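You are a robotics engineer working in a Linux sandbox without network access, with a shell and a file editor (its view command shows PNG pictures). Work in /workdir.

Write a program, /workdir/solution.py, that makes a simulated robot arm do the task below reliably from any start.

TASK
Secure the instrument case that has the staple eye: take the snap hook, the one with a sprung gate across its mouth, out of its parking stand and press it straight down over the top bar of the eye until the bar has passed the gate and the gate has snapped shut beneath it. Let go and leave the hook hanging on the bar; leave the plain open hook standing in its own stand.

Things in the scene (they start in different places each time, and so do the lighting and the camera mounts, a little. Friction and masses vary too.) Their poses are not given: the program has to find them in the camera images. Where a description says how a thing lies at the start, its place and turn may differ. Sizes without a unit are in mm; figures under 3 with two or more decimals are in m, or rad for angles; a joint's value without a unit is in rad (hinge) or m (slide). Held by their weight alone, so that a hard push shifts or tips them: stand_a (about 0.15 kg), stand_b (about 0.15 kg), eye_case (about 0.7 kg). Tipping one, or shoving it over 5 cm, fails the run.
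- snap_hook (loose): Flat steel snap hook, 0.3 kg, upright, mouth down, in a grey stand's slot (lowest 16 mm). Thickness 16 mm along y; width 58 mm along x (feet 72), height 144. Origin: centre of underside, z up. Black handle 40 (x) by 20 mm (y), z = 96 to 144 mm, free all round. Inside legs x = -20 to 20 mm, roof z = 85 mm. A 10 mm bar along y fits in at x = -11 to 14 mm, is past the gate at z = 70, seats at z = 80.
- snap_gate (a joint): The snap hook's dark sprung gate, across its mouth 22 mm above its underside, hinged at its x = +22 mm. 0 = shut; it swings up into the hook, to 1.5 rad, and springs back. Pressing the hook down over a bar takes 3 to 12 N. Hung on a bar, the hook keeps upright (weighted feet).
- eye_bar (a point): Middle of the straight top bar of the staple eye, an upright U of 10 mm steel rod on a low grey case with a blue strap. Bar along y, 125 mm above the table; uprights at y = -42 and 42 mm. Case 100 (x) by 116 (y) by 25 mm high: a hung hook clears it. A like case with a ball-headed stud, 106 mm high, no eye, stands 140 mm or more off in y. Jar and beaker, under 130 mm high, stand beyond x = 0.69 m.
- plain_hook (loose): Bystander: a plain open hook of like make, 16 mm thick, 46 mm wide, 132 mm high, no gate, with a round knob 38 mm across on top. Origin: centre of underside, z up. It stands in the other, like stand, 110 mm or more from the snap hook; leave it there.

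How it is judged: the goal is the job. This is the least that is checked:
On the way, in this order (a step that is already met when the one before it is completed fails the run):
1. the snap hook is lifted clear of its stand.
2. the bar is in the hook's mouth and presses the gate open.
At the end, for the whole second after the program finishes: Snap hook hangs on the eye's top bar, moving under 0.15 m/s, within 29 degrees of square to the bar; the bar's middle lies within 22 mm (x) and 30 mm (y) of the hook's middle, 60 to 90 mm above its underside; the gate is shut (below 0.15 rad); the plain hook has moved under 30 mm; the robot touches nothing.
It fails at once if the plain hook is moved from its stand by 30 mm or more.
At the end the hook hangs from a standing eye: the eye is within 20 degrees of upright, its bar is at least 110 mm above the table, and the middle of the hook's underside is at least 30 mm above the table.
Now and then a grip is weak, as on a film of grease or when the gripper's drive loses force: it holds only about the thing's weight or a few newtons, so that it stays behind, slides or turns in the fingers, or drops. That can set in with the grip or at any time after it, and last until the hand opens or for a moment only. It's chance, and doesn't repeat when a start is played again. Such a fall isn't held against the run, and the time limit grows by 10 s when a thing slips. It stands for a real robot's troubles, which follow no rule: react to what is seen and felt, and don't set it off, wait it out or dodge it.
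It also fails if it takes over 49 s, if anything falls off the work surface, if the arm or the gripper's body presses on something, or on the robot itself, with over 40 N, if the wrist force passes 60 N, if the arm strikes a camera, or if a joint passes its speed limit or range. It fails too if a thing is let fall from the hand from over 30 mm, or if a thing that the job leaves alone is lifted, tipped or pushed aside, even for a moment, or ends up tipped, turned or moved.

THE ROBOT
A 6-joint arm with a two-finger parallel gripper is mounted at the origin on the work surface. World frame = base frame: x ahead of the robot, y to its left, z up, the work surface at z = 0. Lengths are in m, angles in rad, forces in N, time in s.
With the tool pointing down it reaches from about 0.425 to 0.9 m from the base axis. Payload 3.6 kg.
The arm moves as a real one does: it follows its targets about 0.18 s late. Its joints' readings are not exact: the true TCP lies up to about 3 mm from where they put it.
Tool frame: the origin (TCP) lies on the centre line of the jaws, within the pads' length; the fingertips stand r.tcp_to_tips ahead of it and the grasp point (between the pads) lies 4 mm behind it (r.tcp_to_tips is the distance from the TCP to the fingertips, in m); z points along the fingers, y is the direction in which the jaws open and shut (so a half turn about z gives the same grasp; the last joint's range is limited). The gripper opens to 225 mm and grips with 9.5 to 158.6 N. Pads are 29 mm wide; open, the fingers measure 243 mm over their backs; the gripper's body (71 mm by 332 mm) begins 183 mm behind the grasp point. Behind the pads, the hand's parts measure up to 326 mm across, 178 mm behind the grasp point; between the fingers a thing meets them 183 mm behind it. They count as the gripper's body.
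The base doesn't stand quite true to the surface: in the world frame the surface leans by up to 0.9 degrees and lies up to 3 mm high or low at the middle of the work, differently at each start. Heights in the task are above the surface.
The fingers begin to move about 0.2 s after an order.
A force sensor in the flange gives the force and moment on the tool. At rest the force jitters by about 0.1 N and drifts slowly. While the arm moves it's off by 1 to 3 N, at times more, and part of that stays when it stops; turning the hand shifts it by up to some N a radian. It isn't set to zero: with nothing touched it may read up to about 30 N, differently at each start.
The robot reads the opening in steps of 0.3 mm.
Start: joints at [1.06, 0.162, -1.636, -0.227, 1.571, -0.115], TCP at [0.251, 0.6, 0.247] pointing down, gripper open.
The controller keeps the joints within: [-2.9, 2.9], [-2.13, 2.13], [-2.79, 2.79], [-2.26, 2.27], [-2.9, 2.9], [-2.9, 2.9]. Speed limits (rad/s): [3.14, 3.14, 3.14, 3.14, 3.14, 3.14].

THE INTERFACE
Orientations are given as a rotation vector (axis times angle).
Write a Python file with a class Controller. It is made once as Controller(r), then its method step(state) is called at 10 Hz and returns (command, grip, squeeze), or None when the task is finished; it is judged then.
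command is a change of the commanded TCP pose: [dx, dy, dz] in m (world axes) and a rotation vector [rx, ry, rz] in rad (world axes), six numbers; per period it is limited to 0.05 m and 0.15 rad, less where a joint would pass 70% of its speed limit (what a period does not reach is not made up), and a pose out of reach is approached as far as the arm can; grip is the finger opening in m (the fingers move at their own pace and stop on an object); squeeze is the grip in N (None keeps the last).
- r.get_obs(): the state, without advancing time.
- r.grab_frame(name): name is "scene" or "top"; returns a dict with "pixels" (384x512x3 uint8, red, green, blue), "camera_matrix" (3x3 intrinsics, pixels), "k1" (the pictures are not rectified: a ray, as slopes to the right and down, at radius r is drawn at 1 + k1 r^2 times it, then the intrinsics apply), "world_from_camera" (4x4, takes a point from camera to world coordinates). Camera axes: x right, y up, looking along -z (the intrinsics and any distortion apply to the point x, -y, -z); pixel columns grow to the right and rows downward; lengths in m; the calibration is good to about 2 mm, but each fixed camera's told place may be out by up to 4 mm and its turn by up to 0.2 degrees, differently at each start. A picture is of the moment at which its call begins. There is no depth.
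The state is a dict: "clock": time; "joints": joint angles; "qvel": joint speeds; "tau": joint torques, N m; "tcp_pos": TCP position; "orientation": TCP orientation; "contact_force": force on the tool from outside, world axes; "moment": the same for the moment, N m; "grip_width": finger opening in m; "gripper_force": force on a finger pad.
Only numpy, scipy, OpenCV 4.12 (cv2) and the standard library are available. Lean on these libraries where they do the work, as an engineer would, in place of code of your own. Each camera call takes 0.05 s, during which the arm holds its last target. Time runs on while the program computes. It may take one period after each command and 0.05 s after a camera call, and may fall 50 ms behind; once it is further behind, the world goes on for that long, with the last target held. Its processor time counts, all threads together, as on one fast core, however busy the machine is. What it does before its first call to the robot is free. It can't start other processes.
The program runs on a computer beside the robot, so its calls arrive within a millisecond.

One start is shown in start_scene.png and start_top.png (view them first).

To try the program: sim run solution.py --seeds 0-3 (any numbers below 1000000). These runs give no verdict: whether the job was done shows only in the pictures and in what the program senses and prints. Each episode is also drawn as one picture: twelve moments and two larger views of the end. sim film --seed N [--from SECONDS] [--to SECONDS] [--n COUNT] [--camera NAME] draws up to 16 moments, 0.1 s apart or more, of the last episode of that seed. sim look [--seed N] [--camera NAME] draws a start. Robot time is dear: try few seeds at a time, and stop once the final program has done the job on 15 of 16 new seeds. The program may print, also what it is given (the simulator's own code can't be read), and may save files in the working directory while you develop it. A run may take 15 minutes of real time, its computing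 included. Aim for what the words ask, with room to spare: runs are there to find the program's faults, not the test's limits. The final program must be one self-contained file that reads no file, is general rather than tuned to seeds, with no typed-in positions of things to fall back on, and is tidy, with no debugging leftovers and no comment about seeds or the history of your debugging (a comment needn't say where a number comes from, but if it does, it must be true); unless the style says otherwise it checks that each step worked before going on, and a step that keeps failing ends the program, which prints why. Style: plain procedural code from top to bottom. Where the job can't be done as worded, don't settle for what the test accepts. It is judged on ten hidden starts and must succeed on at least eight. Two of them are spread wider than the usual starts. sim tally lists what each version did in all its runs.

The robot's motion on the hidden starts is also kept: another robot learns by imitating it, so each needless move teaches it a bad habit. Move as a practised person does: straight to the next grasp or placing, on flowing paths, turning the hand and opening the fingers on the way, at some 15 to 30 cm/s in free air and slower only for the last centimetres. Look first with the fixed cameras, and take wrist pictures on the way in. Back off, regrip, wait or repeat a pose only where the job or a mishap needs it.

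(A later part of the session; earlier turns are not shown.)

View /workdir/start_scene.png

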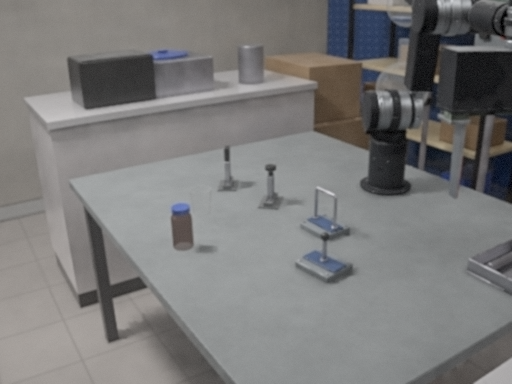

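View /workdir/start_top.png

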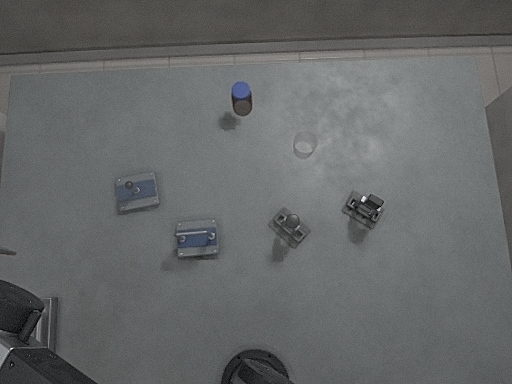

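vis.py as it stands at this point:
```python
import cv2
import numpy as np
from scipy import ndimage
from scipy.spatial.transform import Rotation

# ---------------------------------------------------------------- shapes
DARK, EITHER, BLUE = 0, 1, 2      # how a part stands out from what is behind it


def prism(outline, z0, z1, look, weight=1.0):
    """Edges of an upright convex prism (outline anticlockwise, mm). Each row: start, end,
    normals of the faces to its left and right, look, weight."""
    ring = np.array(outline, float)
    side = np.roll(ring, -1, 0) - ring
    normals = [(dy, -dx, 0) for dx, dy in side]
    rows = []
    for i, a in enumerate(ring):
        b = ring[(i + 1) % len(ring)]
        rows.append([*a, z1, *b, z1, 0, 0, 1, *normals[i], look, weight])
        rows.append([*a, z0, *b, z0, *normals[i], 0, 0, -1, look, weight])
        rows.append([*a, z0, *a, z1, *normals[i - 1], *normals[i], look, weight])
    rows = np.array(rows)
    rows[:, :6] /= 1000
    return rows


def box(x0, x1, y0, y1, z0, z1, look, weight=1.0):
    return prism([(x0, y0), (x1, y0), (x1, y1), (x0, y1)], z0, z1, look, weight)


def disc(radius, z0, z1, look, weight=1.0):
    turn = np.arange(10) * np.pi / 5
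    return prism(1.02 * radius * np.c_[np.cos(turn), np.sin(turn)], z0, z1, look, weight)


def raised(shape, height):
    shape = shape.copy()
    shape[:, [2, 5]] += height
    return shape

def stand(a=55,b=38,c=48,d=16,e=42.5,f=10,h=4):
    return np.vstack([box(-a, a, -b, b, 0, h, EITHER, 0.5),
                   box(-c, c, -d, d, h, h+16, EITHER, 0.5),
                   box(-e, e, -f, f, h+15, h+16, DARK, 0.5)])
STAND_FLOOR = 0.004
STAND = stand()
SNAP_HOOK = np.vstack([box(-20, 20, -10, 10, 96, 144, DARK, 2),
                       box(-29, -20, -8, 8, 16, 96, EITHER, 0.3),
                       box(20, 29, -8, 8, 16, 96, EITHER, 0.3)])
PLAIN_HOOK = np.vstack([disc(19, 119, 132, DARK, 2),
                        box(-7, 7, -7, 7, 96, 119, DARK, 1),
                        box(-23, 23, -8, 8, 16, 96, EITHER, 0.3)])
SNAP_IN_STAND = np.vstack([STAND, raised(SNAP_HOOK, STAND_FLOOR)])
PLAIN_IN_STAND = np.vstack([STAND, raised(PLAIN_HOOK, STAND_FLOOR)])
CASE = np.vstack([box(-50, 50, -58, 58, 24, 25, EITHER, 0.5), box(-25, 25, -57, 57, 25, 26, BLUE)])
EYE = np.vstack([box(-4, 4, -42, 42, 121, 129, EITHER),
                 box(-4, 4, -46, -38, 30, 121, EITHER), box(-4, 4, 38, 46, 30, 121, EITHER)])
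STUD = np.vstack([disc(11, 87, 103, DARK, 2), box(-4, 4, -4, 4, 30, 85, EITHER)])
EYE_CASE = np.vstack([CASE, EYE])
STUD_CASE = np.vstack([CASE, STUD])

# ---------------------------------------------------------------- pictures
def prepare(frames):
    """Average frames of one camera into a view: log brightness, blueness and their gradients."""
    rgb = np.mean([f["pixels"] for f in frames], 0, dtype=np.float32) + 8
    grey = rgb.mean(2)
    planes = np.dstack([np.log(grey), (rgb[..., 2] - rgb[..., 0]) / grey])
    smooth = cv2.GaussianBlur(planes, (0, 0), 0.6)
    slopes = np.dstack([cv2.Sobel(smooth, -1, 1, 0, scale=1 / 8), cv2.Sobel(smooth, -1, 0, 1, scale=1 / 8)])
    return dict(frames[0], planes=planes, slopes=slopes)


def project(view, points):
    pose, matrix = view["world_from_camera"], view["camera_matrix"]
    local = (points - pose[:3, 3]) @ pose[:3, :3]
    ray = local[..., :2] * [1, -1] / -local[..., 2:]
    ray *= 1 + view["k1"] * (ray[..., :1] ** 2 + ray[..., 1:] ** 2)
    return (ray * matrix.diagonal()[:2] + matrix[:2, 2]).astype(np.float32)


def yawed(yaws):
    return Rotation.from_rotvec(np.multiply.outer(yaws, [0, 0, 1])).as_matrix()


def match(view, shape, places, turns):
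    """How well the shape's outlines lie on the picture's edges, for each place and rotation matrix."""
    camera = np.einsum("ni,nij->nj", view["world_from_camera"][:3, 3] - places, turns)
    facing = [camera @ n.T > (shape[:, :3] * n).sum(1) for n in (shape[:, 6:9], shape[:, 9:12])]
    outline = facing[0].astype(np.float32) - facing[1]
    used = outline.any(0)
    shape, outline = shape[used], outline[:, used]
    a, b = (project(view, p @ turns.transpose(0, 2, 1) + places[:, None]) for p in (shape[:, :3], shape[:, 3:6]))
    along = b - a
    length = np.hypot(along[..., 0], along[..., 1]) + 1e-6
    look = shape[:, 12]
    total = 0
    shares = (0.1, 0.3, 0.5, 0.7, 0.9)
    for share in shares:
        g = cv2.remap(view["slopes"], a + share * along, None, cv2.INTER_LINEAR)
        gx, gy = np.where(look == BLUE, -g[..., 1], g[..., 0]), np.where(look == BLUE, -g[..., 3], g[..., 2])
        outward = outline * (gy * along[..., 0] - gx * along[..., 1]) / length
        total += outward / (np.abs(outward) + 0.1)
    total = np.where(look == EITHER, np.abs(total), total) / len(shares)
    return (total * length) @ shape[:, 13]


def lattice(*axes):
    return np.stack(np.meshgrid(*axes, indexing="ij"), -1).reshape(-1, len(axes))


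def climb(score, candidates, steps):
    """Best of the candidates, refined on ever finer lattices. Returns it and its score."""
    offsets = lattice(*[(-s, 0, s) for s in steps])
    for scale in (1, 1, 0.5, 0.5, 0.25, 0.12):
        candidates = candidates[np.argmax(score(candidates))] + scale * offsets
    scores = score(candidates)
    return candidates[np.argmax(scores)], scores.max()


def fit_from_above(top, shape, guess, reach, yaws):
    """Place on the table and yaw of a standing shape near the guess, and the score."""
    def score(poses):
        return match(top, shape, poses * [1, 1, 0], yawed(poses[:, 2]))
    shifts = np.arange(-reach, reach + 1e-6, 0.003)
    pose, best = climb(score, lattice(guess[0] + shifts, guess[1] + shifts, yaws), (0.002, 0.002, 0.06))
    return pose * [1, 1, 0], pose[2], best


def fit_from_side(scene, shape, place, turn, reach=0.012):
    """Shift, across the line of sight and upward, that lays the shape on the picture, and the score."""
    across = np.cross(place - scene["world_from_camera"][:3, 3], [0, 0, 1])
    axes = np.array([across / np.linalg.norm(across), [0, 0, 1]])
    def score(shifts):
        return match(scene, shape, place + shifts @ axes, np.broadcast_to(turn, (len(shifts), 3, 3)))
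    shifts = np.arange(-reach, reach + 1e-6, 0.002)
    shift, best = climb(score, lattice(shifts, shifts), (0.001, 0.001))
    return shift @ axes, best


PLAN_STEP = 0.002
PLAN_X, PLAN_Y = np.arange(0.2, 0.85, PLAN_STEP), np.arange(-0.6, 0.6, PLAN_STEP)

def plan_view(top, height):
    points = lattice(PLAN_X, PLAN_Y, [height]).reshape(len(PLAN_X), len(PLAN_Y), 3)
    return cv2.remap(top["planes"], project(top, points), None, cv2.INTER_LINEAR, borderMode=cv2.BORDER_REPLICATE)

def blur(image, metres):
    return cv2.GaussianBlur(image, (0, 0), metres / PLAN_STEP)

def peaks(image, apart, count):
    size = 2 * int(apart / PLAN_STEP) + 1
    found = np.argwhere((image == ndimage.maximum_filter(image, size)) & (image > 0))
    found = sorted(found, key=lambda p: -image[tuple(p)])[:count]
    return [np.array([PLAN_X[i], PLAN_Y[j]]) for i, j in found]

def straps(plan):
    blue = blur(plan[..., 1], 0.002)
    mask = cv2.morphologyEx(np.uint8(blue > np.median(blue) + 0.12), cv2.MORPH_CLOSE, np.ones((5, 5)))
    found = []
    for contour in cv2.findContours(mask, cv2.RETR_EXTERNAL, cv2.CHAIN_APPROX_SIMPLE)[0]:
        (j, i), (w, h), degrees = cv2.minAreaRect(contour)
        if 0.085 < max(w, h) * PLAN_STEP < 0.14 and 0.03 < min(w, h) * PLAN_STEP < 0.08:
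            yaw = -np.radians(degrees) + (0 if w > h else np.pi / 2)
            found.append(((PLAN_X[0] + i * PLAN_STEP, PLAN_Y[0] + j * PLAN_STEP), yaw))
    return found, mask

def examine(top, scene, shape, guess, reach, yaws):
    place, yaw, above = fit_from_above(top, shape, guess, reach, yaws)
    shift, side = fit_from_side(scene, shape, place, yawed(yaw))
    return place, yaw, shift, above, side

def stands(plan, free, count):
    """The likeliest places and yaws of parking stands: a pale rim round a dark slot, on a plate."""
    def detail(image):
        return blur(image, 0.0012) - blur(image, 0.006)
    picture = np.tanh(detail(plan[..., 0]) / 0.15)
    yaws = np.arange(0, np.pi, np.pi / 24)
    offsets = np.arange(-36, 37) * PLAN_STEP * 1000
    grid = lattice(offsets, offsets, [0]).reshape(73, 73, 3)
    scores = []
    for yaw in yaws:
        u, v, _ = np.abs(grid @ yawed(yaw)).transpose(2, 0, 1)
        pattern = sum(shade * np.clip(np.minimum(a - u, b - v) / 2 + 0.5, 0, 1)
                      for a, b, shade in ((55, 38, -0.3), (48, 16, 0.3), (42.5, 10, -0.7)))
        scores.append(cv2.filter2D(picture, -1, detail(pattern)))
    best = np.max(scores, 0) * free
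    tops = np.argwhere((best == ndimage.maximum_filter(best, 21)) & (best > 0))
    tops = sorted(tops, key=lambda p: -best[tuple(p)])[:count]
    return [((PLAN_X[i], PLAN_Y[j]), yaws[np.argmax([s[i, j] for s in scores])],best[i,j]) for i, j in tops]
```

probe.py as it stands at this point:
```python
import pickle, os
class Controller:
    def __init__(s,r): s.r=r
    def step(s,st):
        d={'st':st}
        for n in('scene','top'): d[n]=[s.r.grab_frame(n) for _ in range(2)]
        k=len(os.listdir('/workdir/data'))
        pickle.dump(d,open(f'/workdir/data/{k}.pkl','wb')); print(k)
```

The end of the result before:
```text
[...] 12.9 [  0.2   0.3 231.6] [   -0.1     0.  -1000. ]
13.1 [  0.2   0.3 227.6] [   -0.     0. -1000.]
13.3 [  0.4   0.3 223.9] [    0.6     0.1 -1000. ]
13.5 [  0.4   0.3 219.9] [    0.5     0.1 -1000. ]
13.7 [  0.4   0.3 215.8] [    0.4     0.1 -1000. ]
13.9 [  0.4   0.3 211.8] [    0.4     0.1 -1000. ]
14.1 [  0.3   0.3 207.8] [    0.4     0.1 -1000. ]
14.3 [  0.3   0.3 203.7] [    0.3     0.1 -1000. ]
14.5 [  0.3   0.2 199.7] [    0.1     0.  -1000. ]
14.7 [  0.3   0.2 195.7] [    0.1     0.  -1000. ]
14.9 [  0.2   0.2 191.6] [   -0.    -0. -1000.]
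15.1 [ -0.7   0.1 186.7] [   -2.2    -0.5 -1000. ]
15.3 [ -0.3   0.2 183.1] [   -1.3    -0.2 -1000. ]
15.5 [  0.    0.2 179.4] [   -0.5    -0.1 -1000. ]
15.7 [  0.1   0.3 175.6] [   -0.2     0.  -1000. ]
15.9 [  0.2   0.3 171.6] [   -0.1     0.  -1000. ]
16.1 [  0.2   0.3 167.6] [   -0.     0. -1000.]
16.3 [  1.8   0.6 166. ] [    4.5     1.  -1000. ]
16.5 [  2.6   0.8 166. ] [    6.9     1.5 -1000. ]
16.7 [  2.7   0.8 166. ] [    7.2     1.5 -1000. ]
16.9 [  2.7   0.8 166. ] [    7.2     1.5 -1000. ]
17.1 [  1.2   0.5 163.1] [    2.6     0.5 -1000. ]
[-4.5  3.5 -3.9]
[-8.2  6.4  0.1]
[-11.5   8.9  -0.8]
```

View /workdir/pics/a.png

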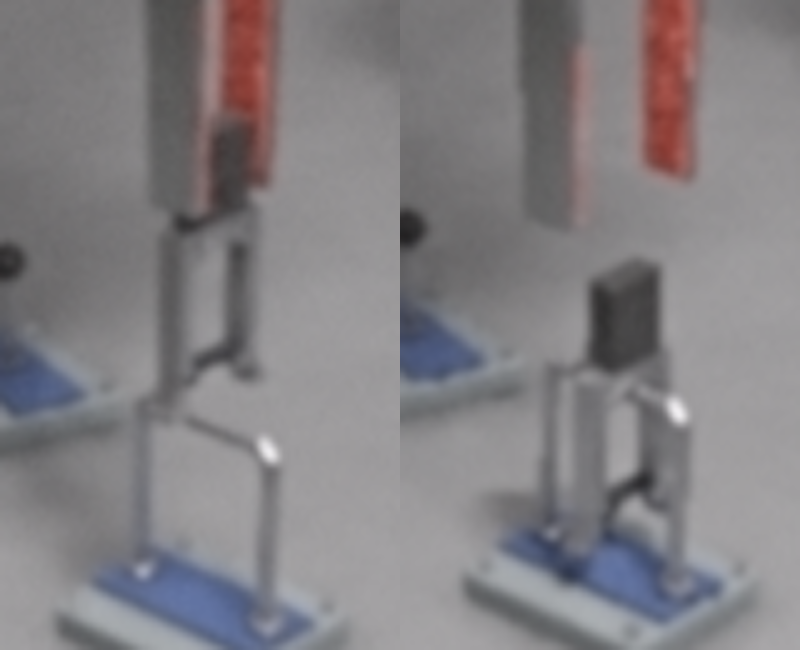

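```bash
cd /workdir; cat > solution.py <<'E'
"""Take the snap hook from its stand and clip it onto the staple eye.

The hook and the eye are found by fitting their outlines to both fixed cameras. The handle is
gripped across its width, so that the jaws centre the mouth, and the hook is pressed down until
the bar is felt to seat. A hook that slips from the hand is looked for and picked up again.
"""
from types import SimpleNamespace

import cv2
import numpy as np
from scipy import ndimage
from scipy.spatial.transform import Rotation

cv2.setNumThreads(1)

UP = np.array([0.0, 0.0, 1.0])
PERIOD = 0.1

# Heights in m: on the hook above its underside, otherwise above the table.
GRIP_HEIGHT = 0.114         # TCP on the handle, fingertips 10 mm above the hook's shoulders
HANDLE_MIDDLE = 0.120
SEAT_HEIGHT = 0.080         # bar in the hook when seated
BAR_HEIGHT = 0.125
STAND_FLOOR = 0.004
HAND_CLEAR = 0.225          # empty hand above everything on the table
HOOK_CLEAR = 0.180          # carried hook's underside above everything on the table

JAWS_OPEN, HANDLE_WIDTH, PAD_WIDTH = 0.076, 0.040, 0.029
SQUEEZE = 20.0
SQUEEZE_LEVEL = 100.0       # to hold the hook level by its handle
FIRM_STOP = 16.0            # N, more than the gate takes
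ATTEMPTS = 4


class Failed(Exception):
    """A step could not be done; the message says why."""


# ------------------------------------------------------------------ shapes (mm)

DARK, EITHER, BLUE = range(3)       # how a part stands out from what lies behind it


def prism(corners, z0, z1, look, weight):
    """Edges of an upright convex prism with anticlockwise corners.

    Each row holds start, end (m), the normals of the two adjoining faces, look and weight."""
    ring = np.array(corners, float)
    following = np.roll(ring, -1, 0)
    normals = [(dy, -dx, 0) for dx, dy in following - ring]
    rows = []
    for i, (a, b) in enumerate(zip(ring, following)):
        rows.append([*a, z1, *b, z1, *UP, *normals[i], look, weight])
        rows.append([*a, z0, *b, z0, *normals[i], *-UP, look, weight])
        rows.append([*a, z0, *a, z1, *normals[i - 1], *normals[i], look, weight])
    rows = np.array(rows)
    rows[:, :6] /= 1000
    return rows


def box(x0, x1, y0, y1, z0, z1, look, weight=1.0):
    return prism([(x0, y0), (x1, y0), (x1, y1), (x0, y1)], z0, z1, look, weight)


def disc(radius, z0, z1, look, weight=1.0):
    angles = np.arange(10) * np.pi / 5
    return prism(radius * np.c_[np.cos(angles), np.sin(angles)], z0, z1, look, weight)


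def raised(shape, height):
    shape = shape.copy()
    shape[:, [2, 5]] += height
    return shape


STAND = np.vstack([box(-55, 55, -38, 38, 0, 4, EITHER, 0.5),
                   box(-48, 48, -16, 16, 4, 20, EITHER, 0.5),
                   box(-42.5, 42.5, -10, 10, 19, 20, DARK, 0.5)])
HANDLE = box(-20, 20, -10, 10, 96, 144, DARK, 2)
SNAP_HOOK = np.vstack([HANDLE,
                       box(-29, -20, -8, 8, 16, 96, EITHER, 0.3),
                       box(20, 29, -8, 8, 16, 96, EITHER, 0.3)])
PLAIN_HOOK = np.vstack([disc(19.4, 119, 132, DARK, 2),
                        box(-7, 7, -7, 7, 96, 119, DARK),
                        box(-23, 23, -8, 8, 16, 96, EITHER, 0.3)])
SNAP_IN_STAND = np.vstack([STAND, raised(SNAP_HOOK, STAND_FLOOR)])
PLAIN_IN_STAND = np.vstack([STAND, raised(PLAIN_HOOK, STAND_FLOOR)])
LOOSE_HOOK = raised(np.vstack([HANDLE,      # origin in the middle of the handle
                               box(-29, -20, -8, 8, 0, 96, EITHER),
                               box(20, 29, -8, 8, 0, 96, EITHER),
                               box(-20, 20, -4, 4, 19, 25, DARK)]), -HANDLE_MIDDLE)
CASE = np.vstack([box(-50, 50, -58, 58, 24, 25, EITHER, 0.5), box(-25, 25, -57, 57, 25, 26, BLUE)])
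EYE_CASE = np.vstack([CASE, box(-4, 4, -42, 42, 121, 129, EITHER),
                      box(-4, 4, -46, -38, 30, 121, EITHER), box(-4, 4, 38, 46, 30, 121, EITHER)])
STUD_CASE = np.vstack([CASE, disc(11, 87, 103, DARK, 2), box(-4, 4, -4, 4, 30, 85, EITHER)])


# ------------------------------------------------------------------ fitting shapes to pictures

def take_view(r, name, count=2):
    """Averaged frames of one camera, as log brightness and blueness with their slopes."""
    frames = [r.grab_frame(name) for _ in range(count)]
    rgb = np.mean([f["pixels"] for f in frames], 0, dtype=np.float32) + 8
    grey = rgb.mean(2)
    planes = np.dstack([np.log(grey), (rgb[..., 2] - rgb[..., 0]) / grey])
    smooth = cv2.GaussianBlur(planes, (0, 0), 0.6)
    slopes = np.dstack([cv2.Sobel(smooth, -1, 1, 0, scale=1 / 8), cv2.Sobel(smooth, -1, 0, 1, scale=1 / 8)])
    pose = frames[0]["world_from_camera"]
    return SimpleNamespace(planes=planes, slopes=slopes, place=pose[:3, 3], axes=pose[:3, :3],
                           matrix=frames[0]["camera_matrix"], k1=frames[0]["k1"])


def project(view, points):
    local = (points - view.place) @ view.axes
    ray = local[..., :2] * [1, -1] / -local[..., 2:]
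    ray *= 1 + view.k1 * (ray[..., :1] ** 2 + ray[..., 1:] ** 2)
    return (ray * view.matrix.diagonal()[:2] + view.matrix[:2, 2]).astype(np.float32)


def yawed(yaw):
    return Rotation.from_rotvec(np.multiply.outer(yaw, UP)).as_matrix()


def lattice(*axes):
    return np.stack(np.meshgrid(*axes, indexing="ij"), -1).reshape(-1, len(axes))


def span(reach, step):
    return np.arange(-reach, reach + step / 2, step)


def match(view, shape, places, turns):
    """How well the shape's outlines lie on the picture's edges, for each place and rotation matrix."""
    camera = np.einsum("ni,nij->nj", view.place - places, turns)
    left, right = (camera @ n.T > (shape[:, :3] * n).sum(1) for n in (shape[:, 6:9], shape[:, 9:12]))
    outline = left.astype(np.float32) - right
    shape, outline = shape[outline.any(0)], outline[:, outline.any(0)]
    start, end = (project(view, p @ turns.transpose(0, 2, 1) + places[:, None])
                  for p in (shape[:, :3], shape[:, 3:6]))
    along = end - start
    length = np.hypot(along[..., 0], along[..., 1]) + 1e-6
    look, weight = shape[:, 12], shape[:, 13]
    contrasts = []
    for share in (0.1, 0.3, 0.5, 0.7, 0.9):
        slope = cv2.remap(view.slopes, start + share * along, None, cv2.INTER_LINEAR)
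        du = np.where(look == BLUE, -slope[..., 1], slope[..., 0])
        dv = np.where(look == BLUE, -slope[..., 3], slope[..., 2])
        outward = outline * (dv * along[..., 0] - du * along[..., 1]) / length
        contrasts.append(outward / (np.abs(outward) + 0.1))
    contrast = np.mean(contrasts, 0)
    return (np.where(look == EITHER, np.abs(contrast), contrast) * length) @ weight


def climb(score, candidates, steps):
    """The best candidate, refined on ever finer lattices, and its score."""
    offsets = lattice(*[(-s, 0, s) for s in steps])
    for scale in (1, 1, 0.5, 0.5, 0.25, 0.12):
        candidates = candidates[np.argmax(score(candidates))] + scale * offsets
    scores = score(candidates)
    return candidates[np.argmax(scores)], scores.max()


def fit_from_side(scene, shape, place, yaw):
    """The shift, across the line of sight and upward, that lays an upright shape on the picture."""
    across = np.cross(place - scene.place, UP)
    axes = np.array([across / np.linalg.norm(across), UP])

    def score(shifts):
        return match(scene, shape, place + shifts @ axes, yawed(np.full(len(shifts), yaw)))

    shift, best = climb(score, lattice(span(0.016, 0.002), span(0.016, 0.002)), (0.001, 0.001))
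    return shift @ axes, best


def fit_upright(top, scene, shape, guess, yaws, reach=0.006):
    """Fit a shape that stands on the table near the guess, and weigh the cameras against each other."""
    def score(poses):
        return match(top, shape, poses * [1, 1, 0], yawed(poses[:, 2]))

    shifts = span(reach, 0.003)
    (x, y, yaw), above = climb(score, lattice(guess[0] + shifts, guess[1] + shifts, yaws), (0.002, 0.002, 0.06))
    from_top = np.array([x, y, 0.0])
    shift, side = fit_from_side(scene, shape, from_top, yaw)
    top_weight, side_weight = (np.eye(3) - np.outer(s, s) / (s @ s)
                               for s in (from_top - top.place, from_top - scene.place))
    weight = top_weight + 0.8 * side_weight + np.outer(UP, UP)
    place = from_top + np.linalg.solve(weight, 0.8 * side_weight @ shift)
    return SimpleNamespace(place=place, yaw=yaw, score=above + side,
                           top_bias=from_top - place, scene_bias=from_top + shift - place)


# ------------------------------------------------------------------ finding things

PLAN_STEP = 0.002
PLAN_X, PLAN_Y = np.arange(0.2, 0.85, PLAN_STEP), np.arange(-0.6, 0.6, PLAN_STEP)
PLAN = lattice(PLAN_X, PLAN_Y, [0.0]).reshape(len(PLAN_X), len(PLAN_Y), 3)


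def plan_view(top, height):
    """The top picture redrawn on the level plane at the given height."""
    return cv2.remap(top.planes, project(top, PLAN + height * UP), None, cv2.INTER_LINEAR,
                     borderMode=cv2.BORDER_REPLICATE)


def blur(image, metres):
    return cv2.GaussianBlur(image, (0, 0), metres / PLAN_STEP)


def peaks(image, count):
    cells = np.argwhere((image == ndimage.maximum_filter(image, 21)) & (image > 0))
    return sorted(map(tuple, cells), key=lambda cell: -image[cell])[:count]


def blue_mask(top):
    blueness = blur(plan_view(top, 0.025)[..., 1], 0.002)
    return cv2.morphologyEx(np.uint8(blueness > np.median(blueness) + 0.12), cv2.MORPH_CLOSE, np.ones((5, 5)))


def find_eye(top, scene, blue):
    """Of the cases, known by their blue straps, the one that fits an eye better than a stud."""
    eyes = []
    for contour in cv2.findContours(blue, cv2.RETR_EXTERNAL, cv2.CHAIN_APPROX_SIMPLE)[0]:
        (column, row), size, degrees = cv2.minAreaRect(contour)
        if 0.08 < max(size) * PLAN_STEP < 0.14 and 0.025 < min(size) * PLAN_STEP < 0.08:
            yaws = span(0.24, 0.06) - np.radians(degrees) + (0 if size[0] > size[1] else np.pi / 2)
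            guess = PLAN[round(row), round(column)]
            eye, stud = (fit_upright(top, scene, shape, guess, yaws, 0.009) for shape in (EYE_CASE, STUD_CASE))
            if eye.score > stud.score:
                eyes.append(eye)
    return max(eyes, key=lambda eye: eye.score, default=None)


def find_parked_hook(top, scene, allowed):
    """Of the stands, a pale rim round a dark slot on a plate, the one that holds the snap hook."""
    def detail(image):
        return blur(image, 0.0012) - blur(image, 0.006)

    picture = np.tanh(detail(plan_view(top, 0.02)[..., 0]) / 0.15)
    yaws = np.arange(24) * np.pi / 24
    patch = lattice(span(72, 2), span(72, 2), [0]).reshape(73, 73, 3)
    responses = []
    for yaw in yaws:
        u, v, _ = np.abs(patch @ yawed(yaw)).transpose(2, 0, 1)
        pattern = sum(shade * np.clip(np.minimum(a - u, b - v) / 2 + 0.5, 0, 1)
                      for a, b, shade in ((55, 38, -0.3), (48, 16, 0.3), (42.5, 10, -0.7)))
        responses.append(cv2.filter2D(picture, -1, detail(pattern)))
    responses = np.dstack(responses)
    hooks = []
    for cell in peaks(responses.max(2) * allowed, 5):
        near = yaws[responses[cell].argmax()] + span(0.07, 0.07)
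        snap, plain = (fit_upright(top, scene, shape, PLAN[cell], near) for shape in (SNAP_IN_STAND, PLAIN_IN_STAND))
        if snap.score > max(plain.score, 130):
            hooks.append(snap)
    return max(hooks, key=lambda hook: hook.score, default=None)


def survey(arm):
    """Find the eye and the parked snap hook. Returns them and the top view."""
    for _ in range(ATTEMPTS):
        top, scene = take_view(arm.r, "top"), take_view(arm.r, "scene")
        blue = blue_mask(top)
        away_from_blue = cv2.distanceTransform(1 - blue, cv2.DIST_L2, 3) * PLAN_STEP > 0.05
        away_from_hand = np.linalg.norm((PLAN - arm.state["tcp_pos"])[..., :2], axis=2) > 0.2
        in_reach = np.linalg.norm(PLAN, axis=2) > 0.35
        eye = find_eye(top, scene, blue)
        hook = find_parked_hook(top, scene, away_from_blue & away_from_hand & in_reach)
        if eye and hook:
            hook.place = hook.place + STAND_FLOOR * UP
            return eye, hook, top
    raise Failed("the snap hook was not found" if eye else "the staple eye was not found")


def hook_is_at(arm, place, yaw, bias):
    """Whether the scene camera shows the snap hook upright with its underside at the place."""
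    shift, score = fit_from_side(take_view(arm.r, "scene", 1), SNAP_HOOK, place + bias, yaw)
    print("DBG at", shift.round(4), score)
    return score > 40 and np.linalg.norm(shift) < 0.013


#LOOSE

# ------------------------------------------------------------------ moving the arm
# A pose is (radius, bearing, height) of the TCP about the base axis, the heading of the line
# between the jaws, and the hand's tilt about that line. Sweeps about the base stay within reach.

POINTING_DOWN = Rotation.from_matrix([[0, 1, 0], [1, 0, 0], [0, 0, -1]])
SHOULDER, SIDESTEP, UPPER_ARM, FOREARM, WRIST, HAND = 0.2799, 0.0748, 0.4294, 0.3445, 0.2409, 0.3798
JOINT_LOW = np.array([-2.7, -1.0, -2.55, -2.1, 0.25, -2.75])     # inside the limits, the arm clear of itself
JOINT_HIGH = np.array([2.7, 1.5, -0.25, 0.9, 2.75, 2.75])
TURN_RATE = 1.0
BLEND = 6                   # periods over which a corner is rounded


def pose_at(point, heading, tilt=0.0):
    return np.array([np.hypot(point[0], point[1]), np.arctan2(point[1], point[0]), point[2], heading, tilt])


def at_height(pose, height):
    return np.r_[pose[:2], height, pose[3:]]


def position(pose):
    return np.stack([pose[..., 0] * np.cos(pose[..., 1]), pose[..., 0] * np.sin(pose[..., 1]), pose[..., 2]], -1)


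def orientation(pose):
    return Rotation.from_euler("ZX", pose[..., 3:]) * POINTING_DOWN


def route(start, legs):
    """One pose per period along legs of (pose, speed), with rounded corners and soft ends."""
    poses, times = [start], [0.0]
    for pose, speed in legs:
        change = pose - poses[-1]
        length = np.linalg.norm(change[:3] * [1, pose[0] - change[0] / 2, 1])
        times.append(times[-1] + max(length / speed, np.linalg.norm(change[3:]) / TURN_RATE, 1e-3))
        poses.append(pose)
    ticks = np.arange(2 - BLEND, np.ceil(times[-1] / PERIOD) + BLEND) * PERIOD
    sharp = np.array([np.interp(ticks, times, column) for column in np.transpose(poses)]).T
    return np.lib.stride_tricks.sliding_window_view(sharp, BLEND, 0).mean(-1)


def joints_along(path):
    """Inverse kinematics, elbow up."""
    hand = orientation(path)
    wrist = position(path) - HAND * hand.apply(UP)
    out = np.sqrt(np.maximum(wrist[:, 0] ** 2 + wrist[:, 1] ** 2 - SIDESTEP ** 2, 0))
    base = np.arctan2(wrist[:, 1], wrist[:, 0]) - np.arctan2(SIDESTEP, out)
    relative = Rotation.from_rotvec(np.outer(-base, UP)) * hand * Rotation.from_rotvec([np.pi, 0, 0])
    pitch, roll, spin = relative.as_euler("YXZ").T
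    x, z = out - WRIST * np.cos(pitch), wrist[:, 2] + WRIST * np.sin(pitch) - SHOULDER
    bend = np.arccos(np.clip((x * x + z * z - UPPER_ARM ** 2 - FOREARM ** 2) / (2 * UPPER_ARM * FOREARM), -1, 1))
    shoulder = np.arctan2(x, z) - np.arctan2(FOREARM * np.sin(bend), UPPER_ARM + FOREARM * np.cos(bend))
    return np.c_[base, shoulder, -bend, pitch + np.pi / 2 - shoulder - bend, roll + np.pi / 2, -spin]


def effort(path):
    """The joints' travel along a path, with a heavy charge for leaving their range or racing."""
    joints = joints_along(path)
    steps = np.abs(np.diff(joints, axis=0))
    beyond = np.maximum(JOINT_LOW - joints, joints - JOINT_HIGH).max()
    return steps.sum() + 1000 * (max(beyond, 0) + max(steps.max() - 0.19, 0))


def move(arm, pose):
    """Command a pose for one period."""
    turn = (orientation(pose) * orientation(arm.pose).inv()).as_rotvec()
    command = np.r_[position(pose) - position(arm.pose), turn]
    arm.pose = pose
    arm.state = yield command, arm.grip, arm.squeeze
    arm.loads.append(np.r_[arm.state["contact_force"], arm.state["moment"]])


def follow(arm, path):
    for pose in path:
        yield from move(arm, pose)


def ease_off(arm, lift):
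    """Drop the part of a descent that the arm has not yet made."""
    yield from move(arm, at_height(arm.pose, arm.state["tcp_pos"][2] + lift))


def open_hand(arm):
    arm.grip = JAWS_OPEN
    for _ in range(20):
        if arm.state["grip_width"] > JAWS_OPEN - 0.012:
            return
        yield from move(arm, arm.pose)
    raise Failed("the hand does not open")


def holding(arm):
    return abs(arm.state["grip_width"] - HANDLE_WIDTH) < 0.007


# ------------------------------------------------------------------ the steps of the job

def grasps_for(arm, hook):
    """The ways to take the handle across its width.

    Each has the hand's pose, the hand's tilt at which the hook is then upright, and the TCP's
    height on the hook. A lying hook is taken with the hand leaning beyond the handle's end."""
    grasps = []
    for half_turns in range(-3, 4):
        heading = hook.yaw + half_turns * np.pi
        if abs(heading - arm.pose[3]) > 2 * np.pi:
            continue
        if not hook.lean:
            pose = pose_at(hook.place + GRIP_HEIGHT * UP, heading)
            grasps.append(SimpleNamespace(pose=pose, upright=0.0, height=GRIP_HEIGHT))
            continue
        side = (-1) ** half_turns
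        for tilt in (0.45, 0.2, 0.0):
            lowest = arm.r.tcp_to_tips * np.cos(tilt) + PAD_WIDTH / 2 * np.sin(tilt)
            pose = pose_at(hook.handle + (lowest - 0.007) * UP, heading, side * tilt)
            grasps.append(SimpleNamespace(pose=pose, upright=side * (tilt - hook.lean), height=HANDLE_MIDDLE))
    return grasps


def plan(arm, hook, eye):
    """The grasp, and the paths to it and on to the seated hook, that ask least of the joints."""
    options = []
    for grasp in grasps_for(arm, hook):
        grip, low = grasp.pose, grasp.pose[2]
        reach = route(arm.pose, [(at_height(grip, max(HAND_CLEAR, low + 0.1)), 0.28),
                                 (at_height(grip, low + 0.02), 0.17), (grip, 0.03 if hook.lean else 0.07)])
        high = max(HOOK_CLEAR + grasp.height, low)
        lift = [(at_height(grip, low + 0.02), 0.08), (at_height(grip, (low + high) / 2), 0.22),
                (np.r_[grip[:2], high, grip[3], grasp.upright], 0.22)]
        level = eye.place[2] + BAR_HEIGHT + grasp.height       # hook's underside level with the bar
        nearest = round((grip[3] - eye.yaw) / np.pi)
        for half_turns in range(nearest - 1, nearest + 2):
            over = at_height(pose_at(eye.place, eye.yaw + half_turns * np.pi, grasp.upright), high)
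            carry = route(grip, lift + [(over, 0.25), (at_height(over, level + 0.02), 0.09)] + press_legs(over, level))
            cost = effort(np.vstack([reach, carry])) + 5 * abs(grasp.upright)
            options.append(SimpleNamespace(cost=cost, reach=reach, carry=carry, level=level, hook_lies=bool(hook.lean)))
    best = min(options, key=lambda option: option.cost)
    print("DBG plan", best.cost, best.reach[-1].round(3), best.carry[-1].round(3), best.level)
    if best.cost > 150:
        raise Failed("the arm cannot take the hook from where it is to the eye")
    return best


def press_legs(over, level):
    """Down through the gate, then slowly to beyond the deepest that the seat can be."""
    return [(at_height(over, level - SEAT_HEIGHT + 0.018), 0.04),
            (at_height(over, level - SEAT_HEIGHT - 0.03), 0.016)]


def take_hook(arm, moves):
    """Reach for the handle and close on it. Returns whether it is in the hand."""
    for pose in moves.reach:
        yield from move(arm, pose)
        left = arm.state["tcp_pos"][2] - moves.reach[-1][2]
        if left < 0.06 and arm.loads[-1][2] - np.median(arm.loads[-8:], 0)[2] > 10:
            yield from ease_off(arm, 0.002)
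            if left > 0.014:
                print("The fingers met something on the way to the handle.")
                return False
            break
    arm.grip, arm.squeeze = 0.0, SQUEEZE_LEVEL if moves.hook_lies else SQUEEZE
    for _ in range(15):
        before = arm.state["grip_width"]
        yield from move(arm, arm.pose)
        if before < JAWS_OPEN - 0.005 and before - arm.state["grip_width"] < 0.002:
            break
    if not holding(arm):
        print("The fingers did not close on the handle.")
    return holding(arm)


def press(arm, path, level):
    """Follow a path that ends over the bar until a firm stop is felt.

    Returns "seated", "lost", "missed" or "blocked", and the load on the hand at the stop."""
    free = touched = None
    for pose in path:
        yield from move(arm, pose)
        if not holding(arm):
            return "lost", None
        depth = level - arm.state["tcp_pos"][2]
        if np.linalg.norm(pose - at_height(path[-1], pose[2])) > 1e-6:
            continue
        if free is None or depth < -0.012:
            free = np.median(arm.loads[-4:], 0)
        load = arm.loads[-1] - free
        if touched is None and depth > -0.012 and (load[2] > 2.5 or np.linalg.norm(load[3:]) > 0.4):
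            touched = depth
        if load[2] > FIRM_STOP:
            yield from ease_off(arm, 0.0)
            print("DBG stop", depth, touched, load.round(2))
            # A hook that has slid down in the fingers seats early, but still after the gate's travel.
            through_gate = touched is not None and depth - touched > 0.038
            return ("seated" if depth > 0.06 or through_gate else "blocked"), load
    return "missed", None


def clip_on(arm, moves):
    """Carry the hook to the eye and press it home. Returns False if it slips from the hand."""
    aim = moves.carry[-1]
    across = yawed(aim[3])[:, 0]
    outcome, load = yield from press(arm, moves.carry, moves.level)
    if outcome == "blocked":
        # The moment about the hook's underside tells which foot stands on the bar.
        lever = SENSOR_TO_TCP * orientation(aim).apply(UP) - GRIP_HEIGHT * UP
        side = -np.sign((load[3:] - np.cross(lever, load[:3])) @ np.cross(UP, across))
        for offset in np.array([0.011, -0.011, 0.022, -0.022]) * side:
            print("The hook is blocked on the bar; trying a little to the side.")
            clear = max(arm.pose[2], moves.level) + 0.03
            over = at_height(pose_at(position(aim) + offset * across, *aim[3:]), clear)
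            legs = [(at_height(arm.pose, clear), 0.1), (over, 0.05)] + press_legs(over, moves.level)
            outcome, _ = yield from press(arm, route(arm.pose, legs), moves.level)
            if outcome != "blocked":
                break
    if outcome == "blocked":
        raise Failed("the hook does not go over the bar")
    if outcome == "missed":
        raise Failed("no bar was felt in the hook")
    if outcome == "lost":
        print("The hook slipped from the hand.")
    return outcome == "seated"

SENSOR_TO_TCP = 0.35

def job(arm):
    home = arm.pose
    eye, hook, first_top = survey(arm)
    hook.lean = 0.0
    print("DBG", eye, hook)
    for _ in range(ATTEMPTS):
        moves = plan(arm, hook, eye)
        taken = yield from take_hook(arm, moves)
        seated = taken and (yield from clip_on(arm, moves))
        yield from open_hand(arm)

        # The hook stayed behind: take it again from where the hand is.
        beside = np.linalg.norm((position(arm.pose) - hook.place)[:2]) < 0.05
        if taken and not seated and beside and not hook.lean:
            yield from follow(arm, [arm.pose] * 3)
            if hook_is_at(arm, hook.place, hook.yaw, hook.scene_bias):
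                continue

        if arm.pose[2] < HAND_CLEAR:
            yield from follow(arm, route(arm.pose, [(at_height(arm.pose, HAND_CLEAR + 0.01), 0.18)]))
        hanging = eye.place + (BAR_HEIGHT - SEAT_HEIGHT) * UP
        if hook_is_at(arm, hanging, eye.yaw, eye.scene_bias):
            print("The snap hook hangs on the eye.")
            return

        yield from follow(arm, route(arm.pose, [(home, 0.3)]))
        yield from follow(arm, [arm.pose] * 3)
        top, scene = take_view(arm.r, "top"), take_view(arm.r, "scene")
        return
    raise Failed(f"the hook was not on the eye after {ATTEMPTS} attempts")


class Controller:
    def __init__(self, r):
        self.r = r
        self.steps = None

    def step(self, state):
        try:
            if self.steps is not None:
                return self.steps.send(state)
            jaw_line = Rotation.from_rotvec(state["orientation"]).apply([0, 1, 0])
            pose = pose_at(state["tcp_pos"], np.arctan2(jaw_line[1], jaw_line[0]))
            self.steps = job(SimpleNamespace(r=self.r, state=state, pose=pose, grip=JAWS_OPEN,
                                             squeeze=SQUEEZE, loads=[]))
            return next(self.steps)
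        except StopIteration:
            return None
        except Failed as reason:
            print(f"Giving up: {reason}.")
            return None
E
cat > off.py <<'E'
import pickle,time,sys,numpy as np
from solution import *
np.set_printoptions(precision=4,suppress=True,linewidth=200)
class R:
    tcp_to_tips=.008
    def __init__(s,d): s.d=d;s.i=0
    def grab_frame(s,n): s.i+=1; return s.d[n][s.i%2]
for k in range(14):
    d=pickle.load(open(f'data/{k}.pkl','rb'));t=time.process_time()
    c=Controller(R(d));c.step(d['st']);print(k,time.process_time()-t)
p=pose_at(d['st']['tcp_pos'],-.396);print(joints_along(p[None]))
E
python3 off.py | cut -c1-330
```

```text
DBG namespace(place=array([0.528 , 0.043 , 0.0022]), yaw=np.float64(0.0), score=np.float64(203.5184526554658), top_bias=array([ 0.003 , -0.0003, -0.0022]), scene_bias=array([-0.0017,  0.0027,  0.0034])) namespace(place=array([ 0.6167, -0.2364,  0.0067]), yaw=np.float64(0.5635987755982987), score=np.float64(222.50037545487282), t
DBG plan 6.791855631080168 [ 0.66  -0.366  0.121 -2.578  0.   ] [ 0.53   0.081  0.131 -3.142  0.   ] 0.24120927541011378
0 0.6770899109999999
DBG namespace(place=array([ 0.5625,  0.3334, -0.0033]), yaw=np.float64(0.4666272580893087), score=np.float64(320.45919442921877), top_bias=array([-0.0042, -0.0004,  0.0033]), scene_bias=array([ 0.001 , -0.0047, -0.0063])) namespace(place=array([ 0.4729, -0.2349,  0.0025]), yaw=np.float64(1.1780972450961724), score=np.float64(203
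DBG plan 8.206024866044004 [ 0.528 -0.461  0.117 -1.963  0.   ] [0.654 0.535 0.126 0.467 0.   ] 0.23567527680343048
1 0.6174143170000002
DBG namespace(place=array([ 0.6051,  0.3562, -0.001 ]), yaw=np.float64(0.2110933332762588), score=np.float64(283.69169119908474), top_bias=array([ 0.0009, -0.002 ,  0.001 ]), scene_bias=array([-0.0025,  0.0007, -0.002 ])) namespace(place=array([ 0.5002, -0.2501,  0.001 ]), yaw=np.float64(0.6872984694978735), score=np.float64(212
DBG plan 8.503385186749902 [ 0.559 -0.464  0.115 -2.454  0.   ] [ 0.702  0.532  0.128 -2.93   0.   ] 0.2380310317863782
2 0.5344508439999998
DBG namespace(place=array([ 0.4931,  0.173 , -0.0007]), yaw=np.float64(0.32050633128001427), score=np.float64(278.11794689577073), top_bias=array([-0.0009,  0.    ,  0.0007]), scene_bias=array([ 0.0003, -0.0009, -0.0012])) namespace(place=array([ 0.4035, -0.2223,  0.0037]), yaw=np.float64(0.6844984694978736), score=np.float64(20
DBG plan 8.345631174831505 [ 0.461 -0.504  0.118 -2.457  0.   ] [ 0.523  0.337  0.128 -2.821  0.   ] 0.23831934856107573
3 0.5131308539999999
DBG namespace(place=array([ 0.5633,  0.148 , -0.0017]), yaw=np.float64(-0.0072), score=np.float64(261.0021692328155), top_bias=array([-0.0008, -0.001 ,  0.0017]), scene_bias=array([-0.0009, -0.001 , -0.0031])) namespace(place=array([ 0.5047, -0.2057,  0.0027]), yaw=np.float64(1.1408972450961723), score=np.float64(177.15116561588
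DBG plan 7.180866206629526 [ 0.545 -0.387  0.117 -2.001  0.   ] [ 0.582  0.257  0.127 -0.007  0.   ] 0.23733656191849228
4 0.6359739199999996
DBG namespace(place=array([ 0.626 ,  0.2384, -0.0009]), yaw=np.float64(0.40662725808930866), score=np.float64(280.00129032786936), top_bias=array([-0.0008, -0.0004,  0.0009]), scene_bias=array([-0.0002, -0.0009, -0.0017])) namespace(place=array([ 0.5561, -0.3948,  0.0056]), yaw=np.float64(0.6394984694978736), score=np.float64(23
DBG plan 7.028763604978597 [ 0.682 -0.617  0.12  -2.502  0.   ] [ 0.67   0.364  0.128 -2.735  0.   ] 0.23806415179640322
5 0.6272968270000003
DBG namespace(place=array([ 0.5481,  0.1844, -0.0019]), yaw=np.float64(0.3727063312800143), score=np.float64(226.6561487899162), top_bias=array([-0.0034,  0.0006,  0.0019]), scene_bias=array([ 0.0022, -0.0034, -0.0033])) namespace(place=array([ 0.608 , -0.3725,  0.0043]), yaw=np.float64(0.6944984694978735), score=np.float64(236.
DBG plan 7.544987297883051 [ 0.713 -0.55   0.118 -2.447  0.   ] [ 0.578  0.324  0.127 -2.769  0.   ] 0.23706826563327282
6 0.5654057819999991
DBG namespace(place=array([ 0.5777,  0.4002, -0.003 ]), yaw=np.float64(0.15967220852444408), score=np.float64(268.26938211594825), top_bias=array([-0.0007, -0.0032,  0.003 ]), scene_bias=array([-0.0032, -0.0011, -0.0057])) namespace(place=array([ 0.449 , -0.1672,  0.0034]), yaw=np.float64(0.8403981633974483), score=np.float64(19
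DBG plan 9.064543958753827 [ 0.479 -0.356  0.117 -2.301  0.   ] [0.703 0.606 0.126 0.16  0.   ] 0.235992048158864
7 0.6069455379999997
DBG namespace(place=array([0.5433, 0.1845, 0.0002]), yaw=np.float64(0.12475151956569633), score=np.float64(284.4695853111334), top_bias=array([ 0.0017, -0.001 , -0.0002]), scene_bias=array([-0.0019,  0.0015,  0.0001])) namespace(place=array([ 0.3938, -0.1663,  0.0046]), yaw=np.float64(0.8153981633974483), score=np.float64(191.38
DBG plan 8.813657977598451 [ 0.427 -0.4    0.119 -2.326  0.   ] [ 0.574  0.327  0.129 -3.017  0.   ] 0.2392231092592328
8 0.5686263770000002
DBG namespace(place=array([ 0.6267,  0.1522, -0.0021]), yaw=np.float64(0.5438550445242292), score=np.float64(282.40077007189393), top_bias=array([-0.0014, -0.0009,  0.0021]), scene_bias=array([-0.0005, -0.0015, -0.0036])) namespace(place=array([ 0.5374, -0.2047,  0.0039]), yaw=np.float64(0.9562978572970229), score=np.float64(213
DBG plan 6.885243380387754 [ 0.575 -0.364  0.118 -2.185  0.   ] [ 0.645  0.238  0.127 -2.598  0.   ] 0.23689911786067513
9 0.4618835160000003
DBG namespace(place=array([ 0.5095,  0.2093, -0.0016]), yaw=np.float64(0.1448493310480883), score=np.float64(250.06537763716187), top_bias=array([-0.002 , -0.    ,  0.0016]), scene_bias=array([ 0.0008, -0.0021, -0.0028])) namespace(place=array([ 0.601 , -0.2662,  0.0031]), yaw=np.float64(0.9640978572970229), score=np.float64(207
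DBG plan 7.338922469296401 [ 0.657 -0.417  0.117 -2.177  0.   ] [0.551 0.39  0.127 0.145 0.   ] 0.23744361108068462
10 0.6052959739999997
DBG namespace(place=array([ 0.6619,  0.138 , -0.0019]), yaw=np.float64(0.40979112789303584), score=np.float64(258.65443020127714), top_bias=array([ 0.0011, -0.0025,  0.0019]), scene_bias=array([-0.0036,  0.0001, -0.0044])) namespace(place=array([ 0.4427, -0.2241,  0.0049]), yaw=np.float64(0.6844984694978735), score=np.float64(22
DBG plan 8.11427247769425 [ 0.496 -0.469  0.119 -2.457  0.   ] [ 0.676  0.206  0.127 -2.732  0.   ] 0.2371182938840479
11 0.632686112
DBG namespace(place=array([ 0.3518,  0.2315, -0.0039]), yaw=np.float64(0.5533446418142005), score=np.float64(254.9107450172305), top_bias=array([-0.0018, -0.002 ,  0.0039]), scene_bias=array([-0.0014, -0.0024, -0.0069])) namespace(place=array([ 0.3826, -0.2298,  0.0042]), yaw=np.float64(0.3848990816987241), score=np.float64(213.
DBG plan 8.6506947398943 [ 0.446 -0.541  0.118 -2.757  0.   ] [ 0.421  0.582  0.125 -2.588  0.   ] 0.23506906146777895
12 0.5725893969999998
DBG namespace(place=array([ 0.4923,  0.0963, -0.0013]), yaw=np.float64(0.14940186157992938), score=np.float64(216.66688022296876), top_bias=array([ 0.0007, -0.0016,  0.0013]), scene_bias=array([-0.0021,  0.0005, -0.0024])) namespace(place=array([ 0.4081, -0.2037,  0.0049]), yaw=np.float64(0.8175981633974483), score=np.float64(18
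DBG plan 8.090495258812481 [ 0.456 -0.463  0.119 -2.324  0.   ] [ 0.502  0.193  0.128 -2.992  0.   ] 0.23773621826683705
13 0.5668854319999994
[[ 1.0597  0.1613 -1.6376 -0.2281  1.5708 -0.1151]]
```

```bash
cd /workdir; sed -i 's/    print("DBG", eye, hook)/    print("DBG", eye.place.round(4), hook.place.round(4))/' solution.py; cat solution.py wrap.py > dev.py; sim run dev.py --seeds 0,1,7,11
```

```text
seed 0: ran (22.55 s, 0.3 s of it while the program computed)
  peaks (forces smoothed over 0.04 s; joint_speed as a share of its limit): {'wrist_N': 27.21, 'joint_speed': 0.26}
  printed:
    LOG 845539
    DBG [0.5281 0.0439 0.0009] [ 0.6168 -0.2364  0.0065]
    DBG plan 6.8053462176898005 [ 0.661 -0.366  0.12  -2.578  0.   ] [ 0.53   0.083  0.13  -3.142  0.   ] 0.23994579200521693
    The hook slipped from the hand.
    DBG at [ 0.0016 -0.0007 -0.0002] 73.38819295838476
    DBG plan 4.430783617957709 [ 0.661 -0.366  0.12  -2.578  0.   ] [ 0.53   0.083  0.13  -3.142  0.   ] 0.23994579200521693
    The hook slipped from the hand.
    DBG at [ 0.0016 -0.0007 -0.0001] 73.22045748084784
    DBG plan 4.430783617957709 [ 0.661 -0.366  0.12  -2.578  0.   ] [ 0.53   0.083  0.13  -3.142  0.   ] 0.23994579200521693
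    DBG stop 0.0721659297699947 0.013975140859725455 [-7.290e+00  7.000e-02  2.567e+01  1.000e-01  3.000e+00  1.000e-02]
    DBG at [-0.0083  0.0053  0.0079] 84.41396621763707
    The snap hook hangs on the eye.
seed 1: ran (16.3 s, 0.25 s of it while the program computed)
  peaks (forces smoothed over 0.04 s; joint_speed as a share of its limit): {'wrist_N': 22.55, 'joint_speed': 0.21}
  printed:
    LOG 991538
    DBG [ 0.5625  0.3334 -0.0033] [ 0.4727 -0.2348  0.0027]
    DBG plan 8.201797651197165 [ 0.528 -0.461  0.117 -1.971  0.   ] [0.654 0.535 0.126 0.463 0.   ] 0.23567874242151293
    DBG stop 0.0776562582131873 0.017645658922207375 [ 2.45  0.63 18.14  0.47 -1.19 -0.04]
    DBG at [-0.0068  0.0055  0.0044] 74.79970134794712
    The snap hook hangs on the eye.
seed 7: ran (18.24 s, 0.29 s of it while the program computed)
  peaks (forces smoothed over 0.04 s; joint_speed as a share of its limit): {'wrist_N': 20.21, 'joint_speed': 0.29}
  printed:
    LOG 691136
    DBG [5.432e-01 1.845e-01 3.000e-04] [ 0.3935 -0.1663  0.0046]
    DBG plan 8.817494938628675 [ 0.427 -0.4    0.119 -2.334  0.   ] [ 0.574  0.327  0.129 -3.017  0.   ] 0.23926880558946395
    DBG stop 0.07126120562333041 0.01407901448085705 [-4.77 -3.46 17.54 -1.22  1.9   0.05]
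    DBG at [-0.0096  0.0068  0.0064] 92.00047328472138
seed 11: ran (15.62 s, 0.28 s of it while the program computed)
  peaks (forces smoothed over 0.04 s; joint_speed as a share of its limit): {'wrist_N': 27.92, 'joint_speed': 0.22}
  printed:
    LOG 321377
    DBG [ 0.3514  0.2333 -0.0038] [ 0.3825 -0.2295  0.0043]
    DBG plan 8.633242246551244 [ 0.446 -0.54   0.118 -2.756  0.   ] [ 0.422  0.586  0.125 -2.568  0.   ] 0.2352481804767776
    DBG stop 0.07494106987686938 0.01674576946471773 [-5.780e+00 -2.890e+00  2.462e+01 -1.220e+00  2.490e+00 -1.000e-02]
    DBG at [-0.0037  0.0033  0.0094] 70.54810350686311
    The snap hook hangs on the eye.
seed 0 drawn, picture: /workdir/pics/film_21_0.png
seed 1 drawn, picture: /workdir/pics/film_21_1.png
seed 7 drawn, picture: /workdir/pics/film_21_7.png
seed 11 drawn, picture: /workdir/pics/film_21_11.png
4 run
```

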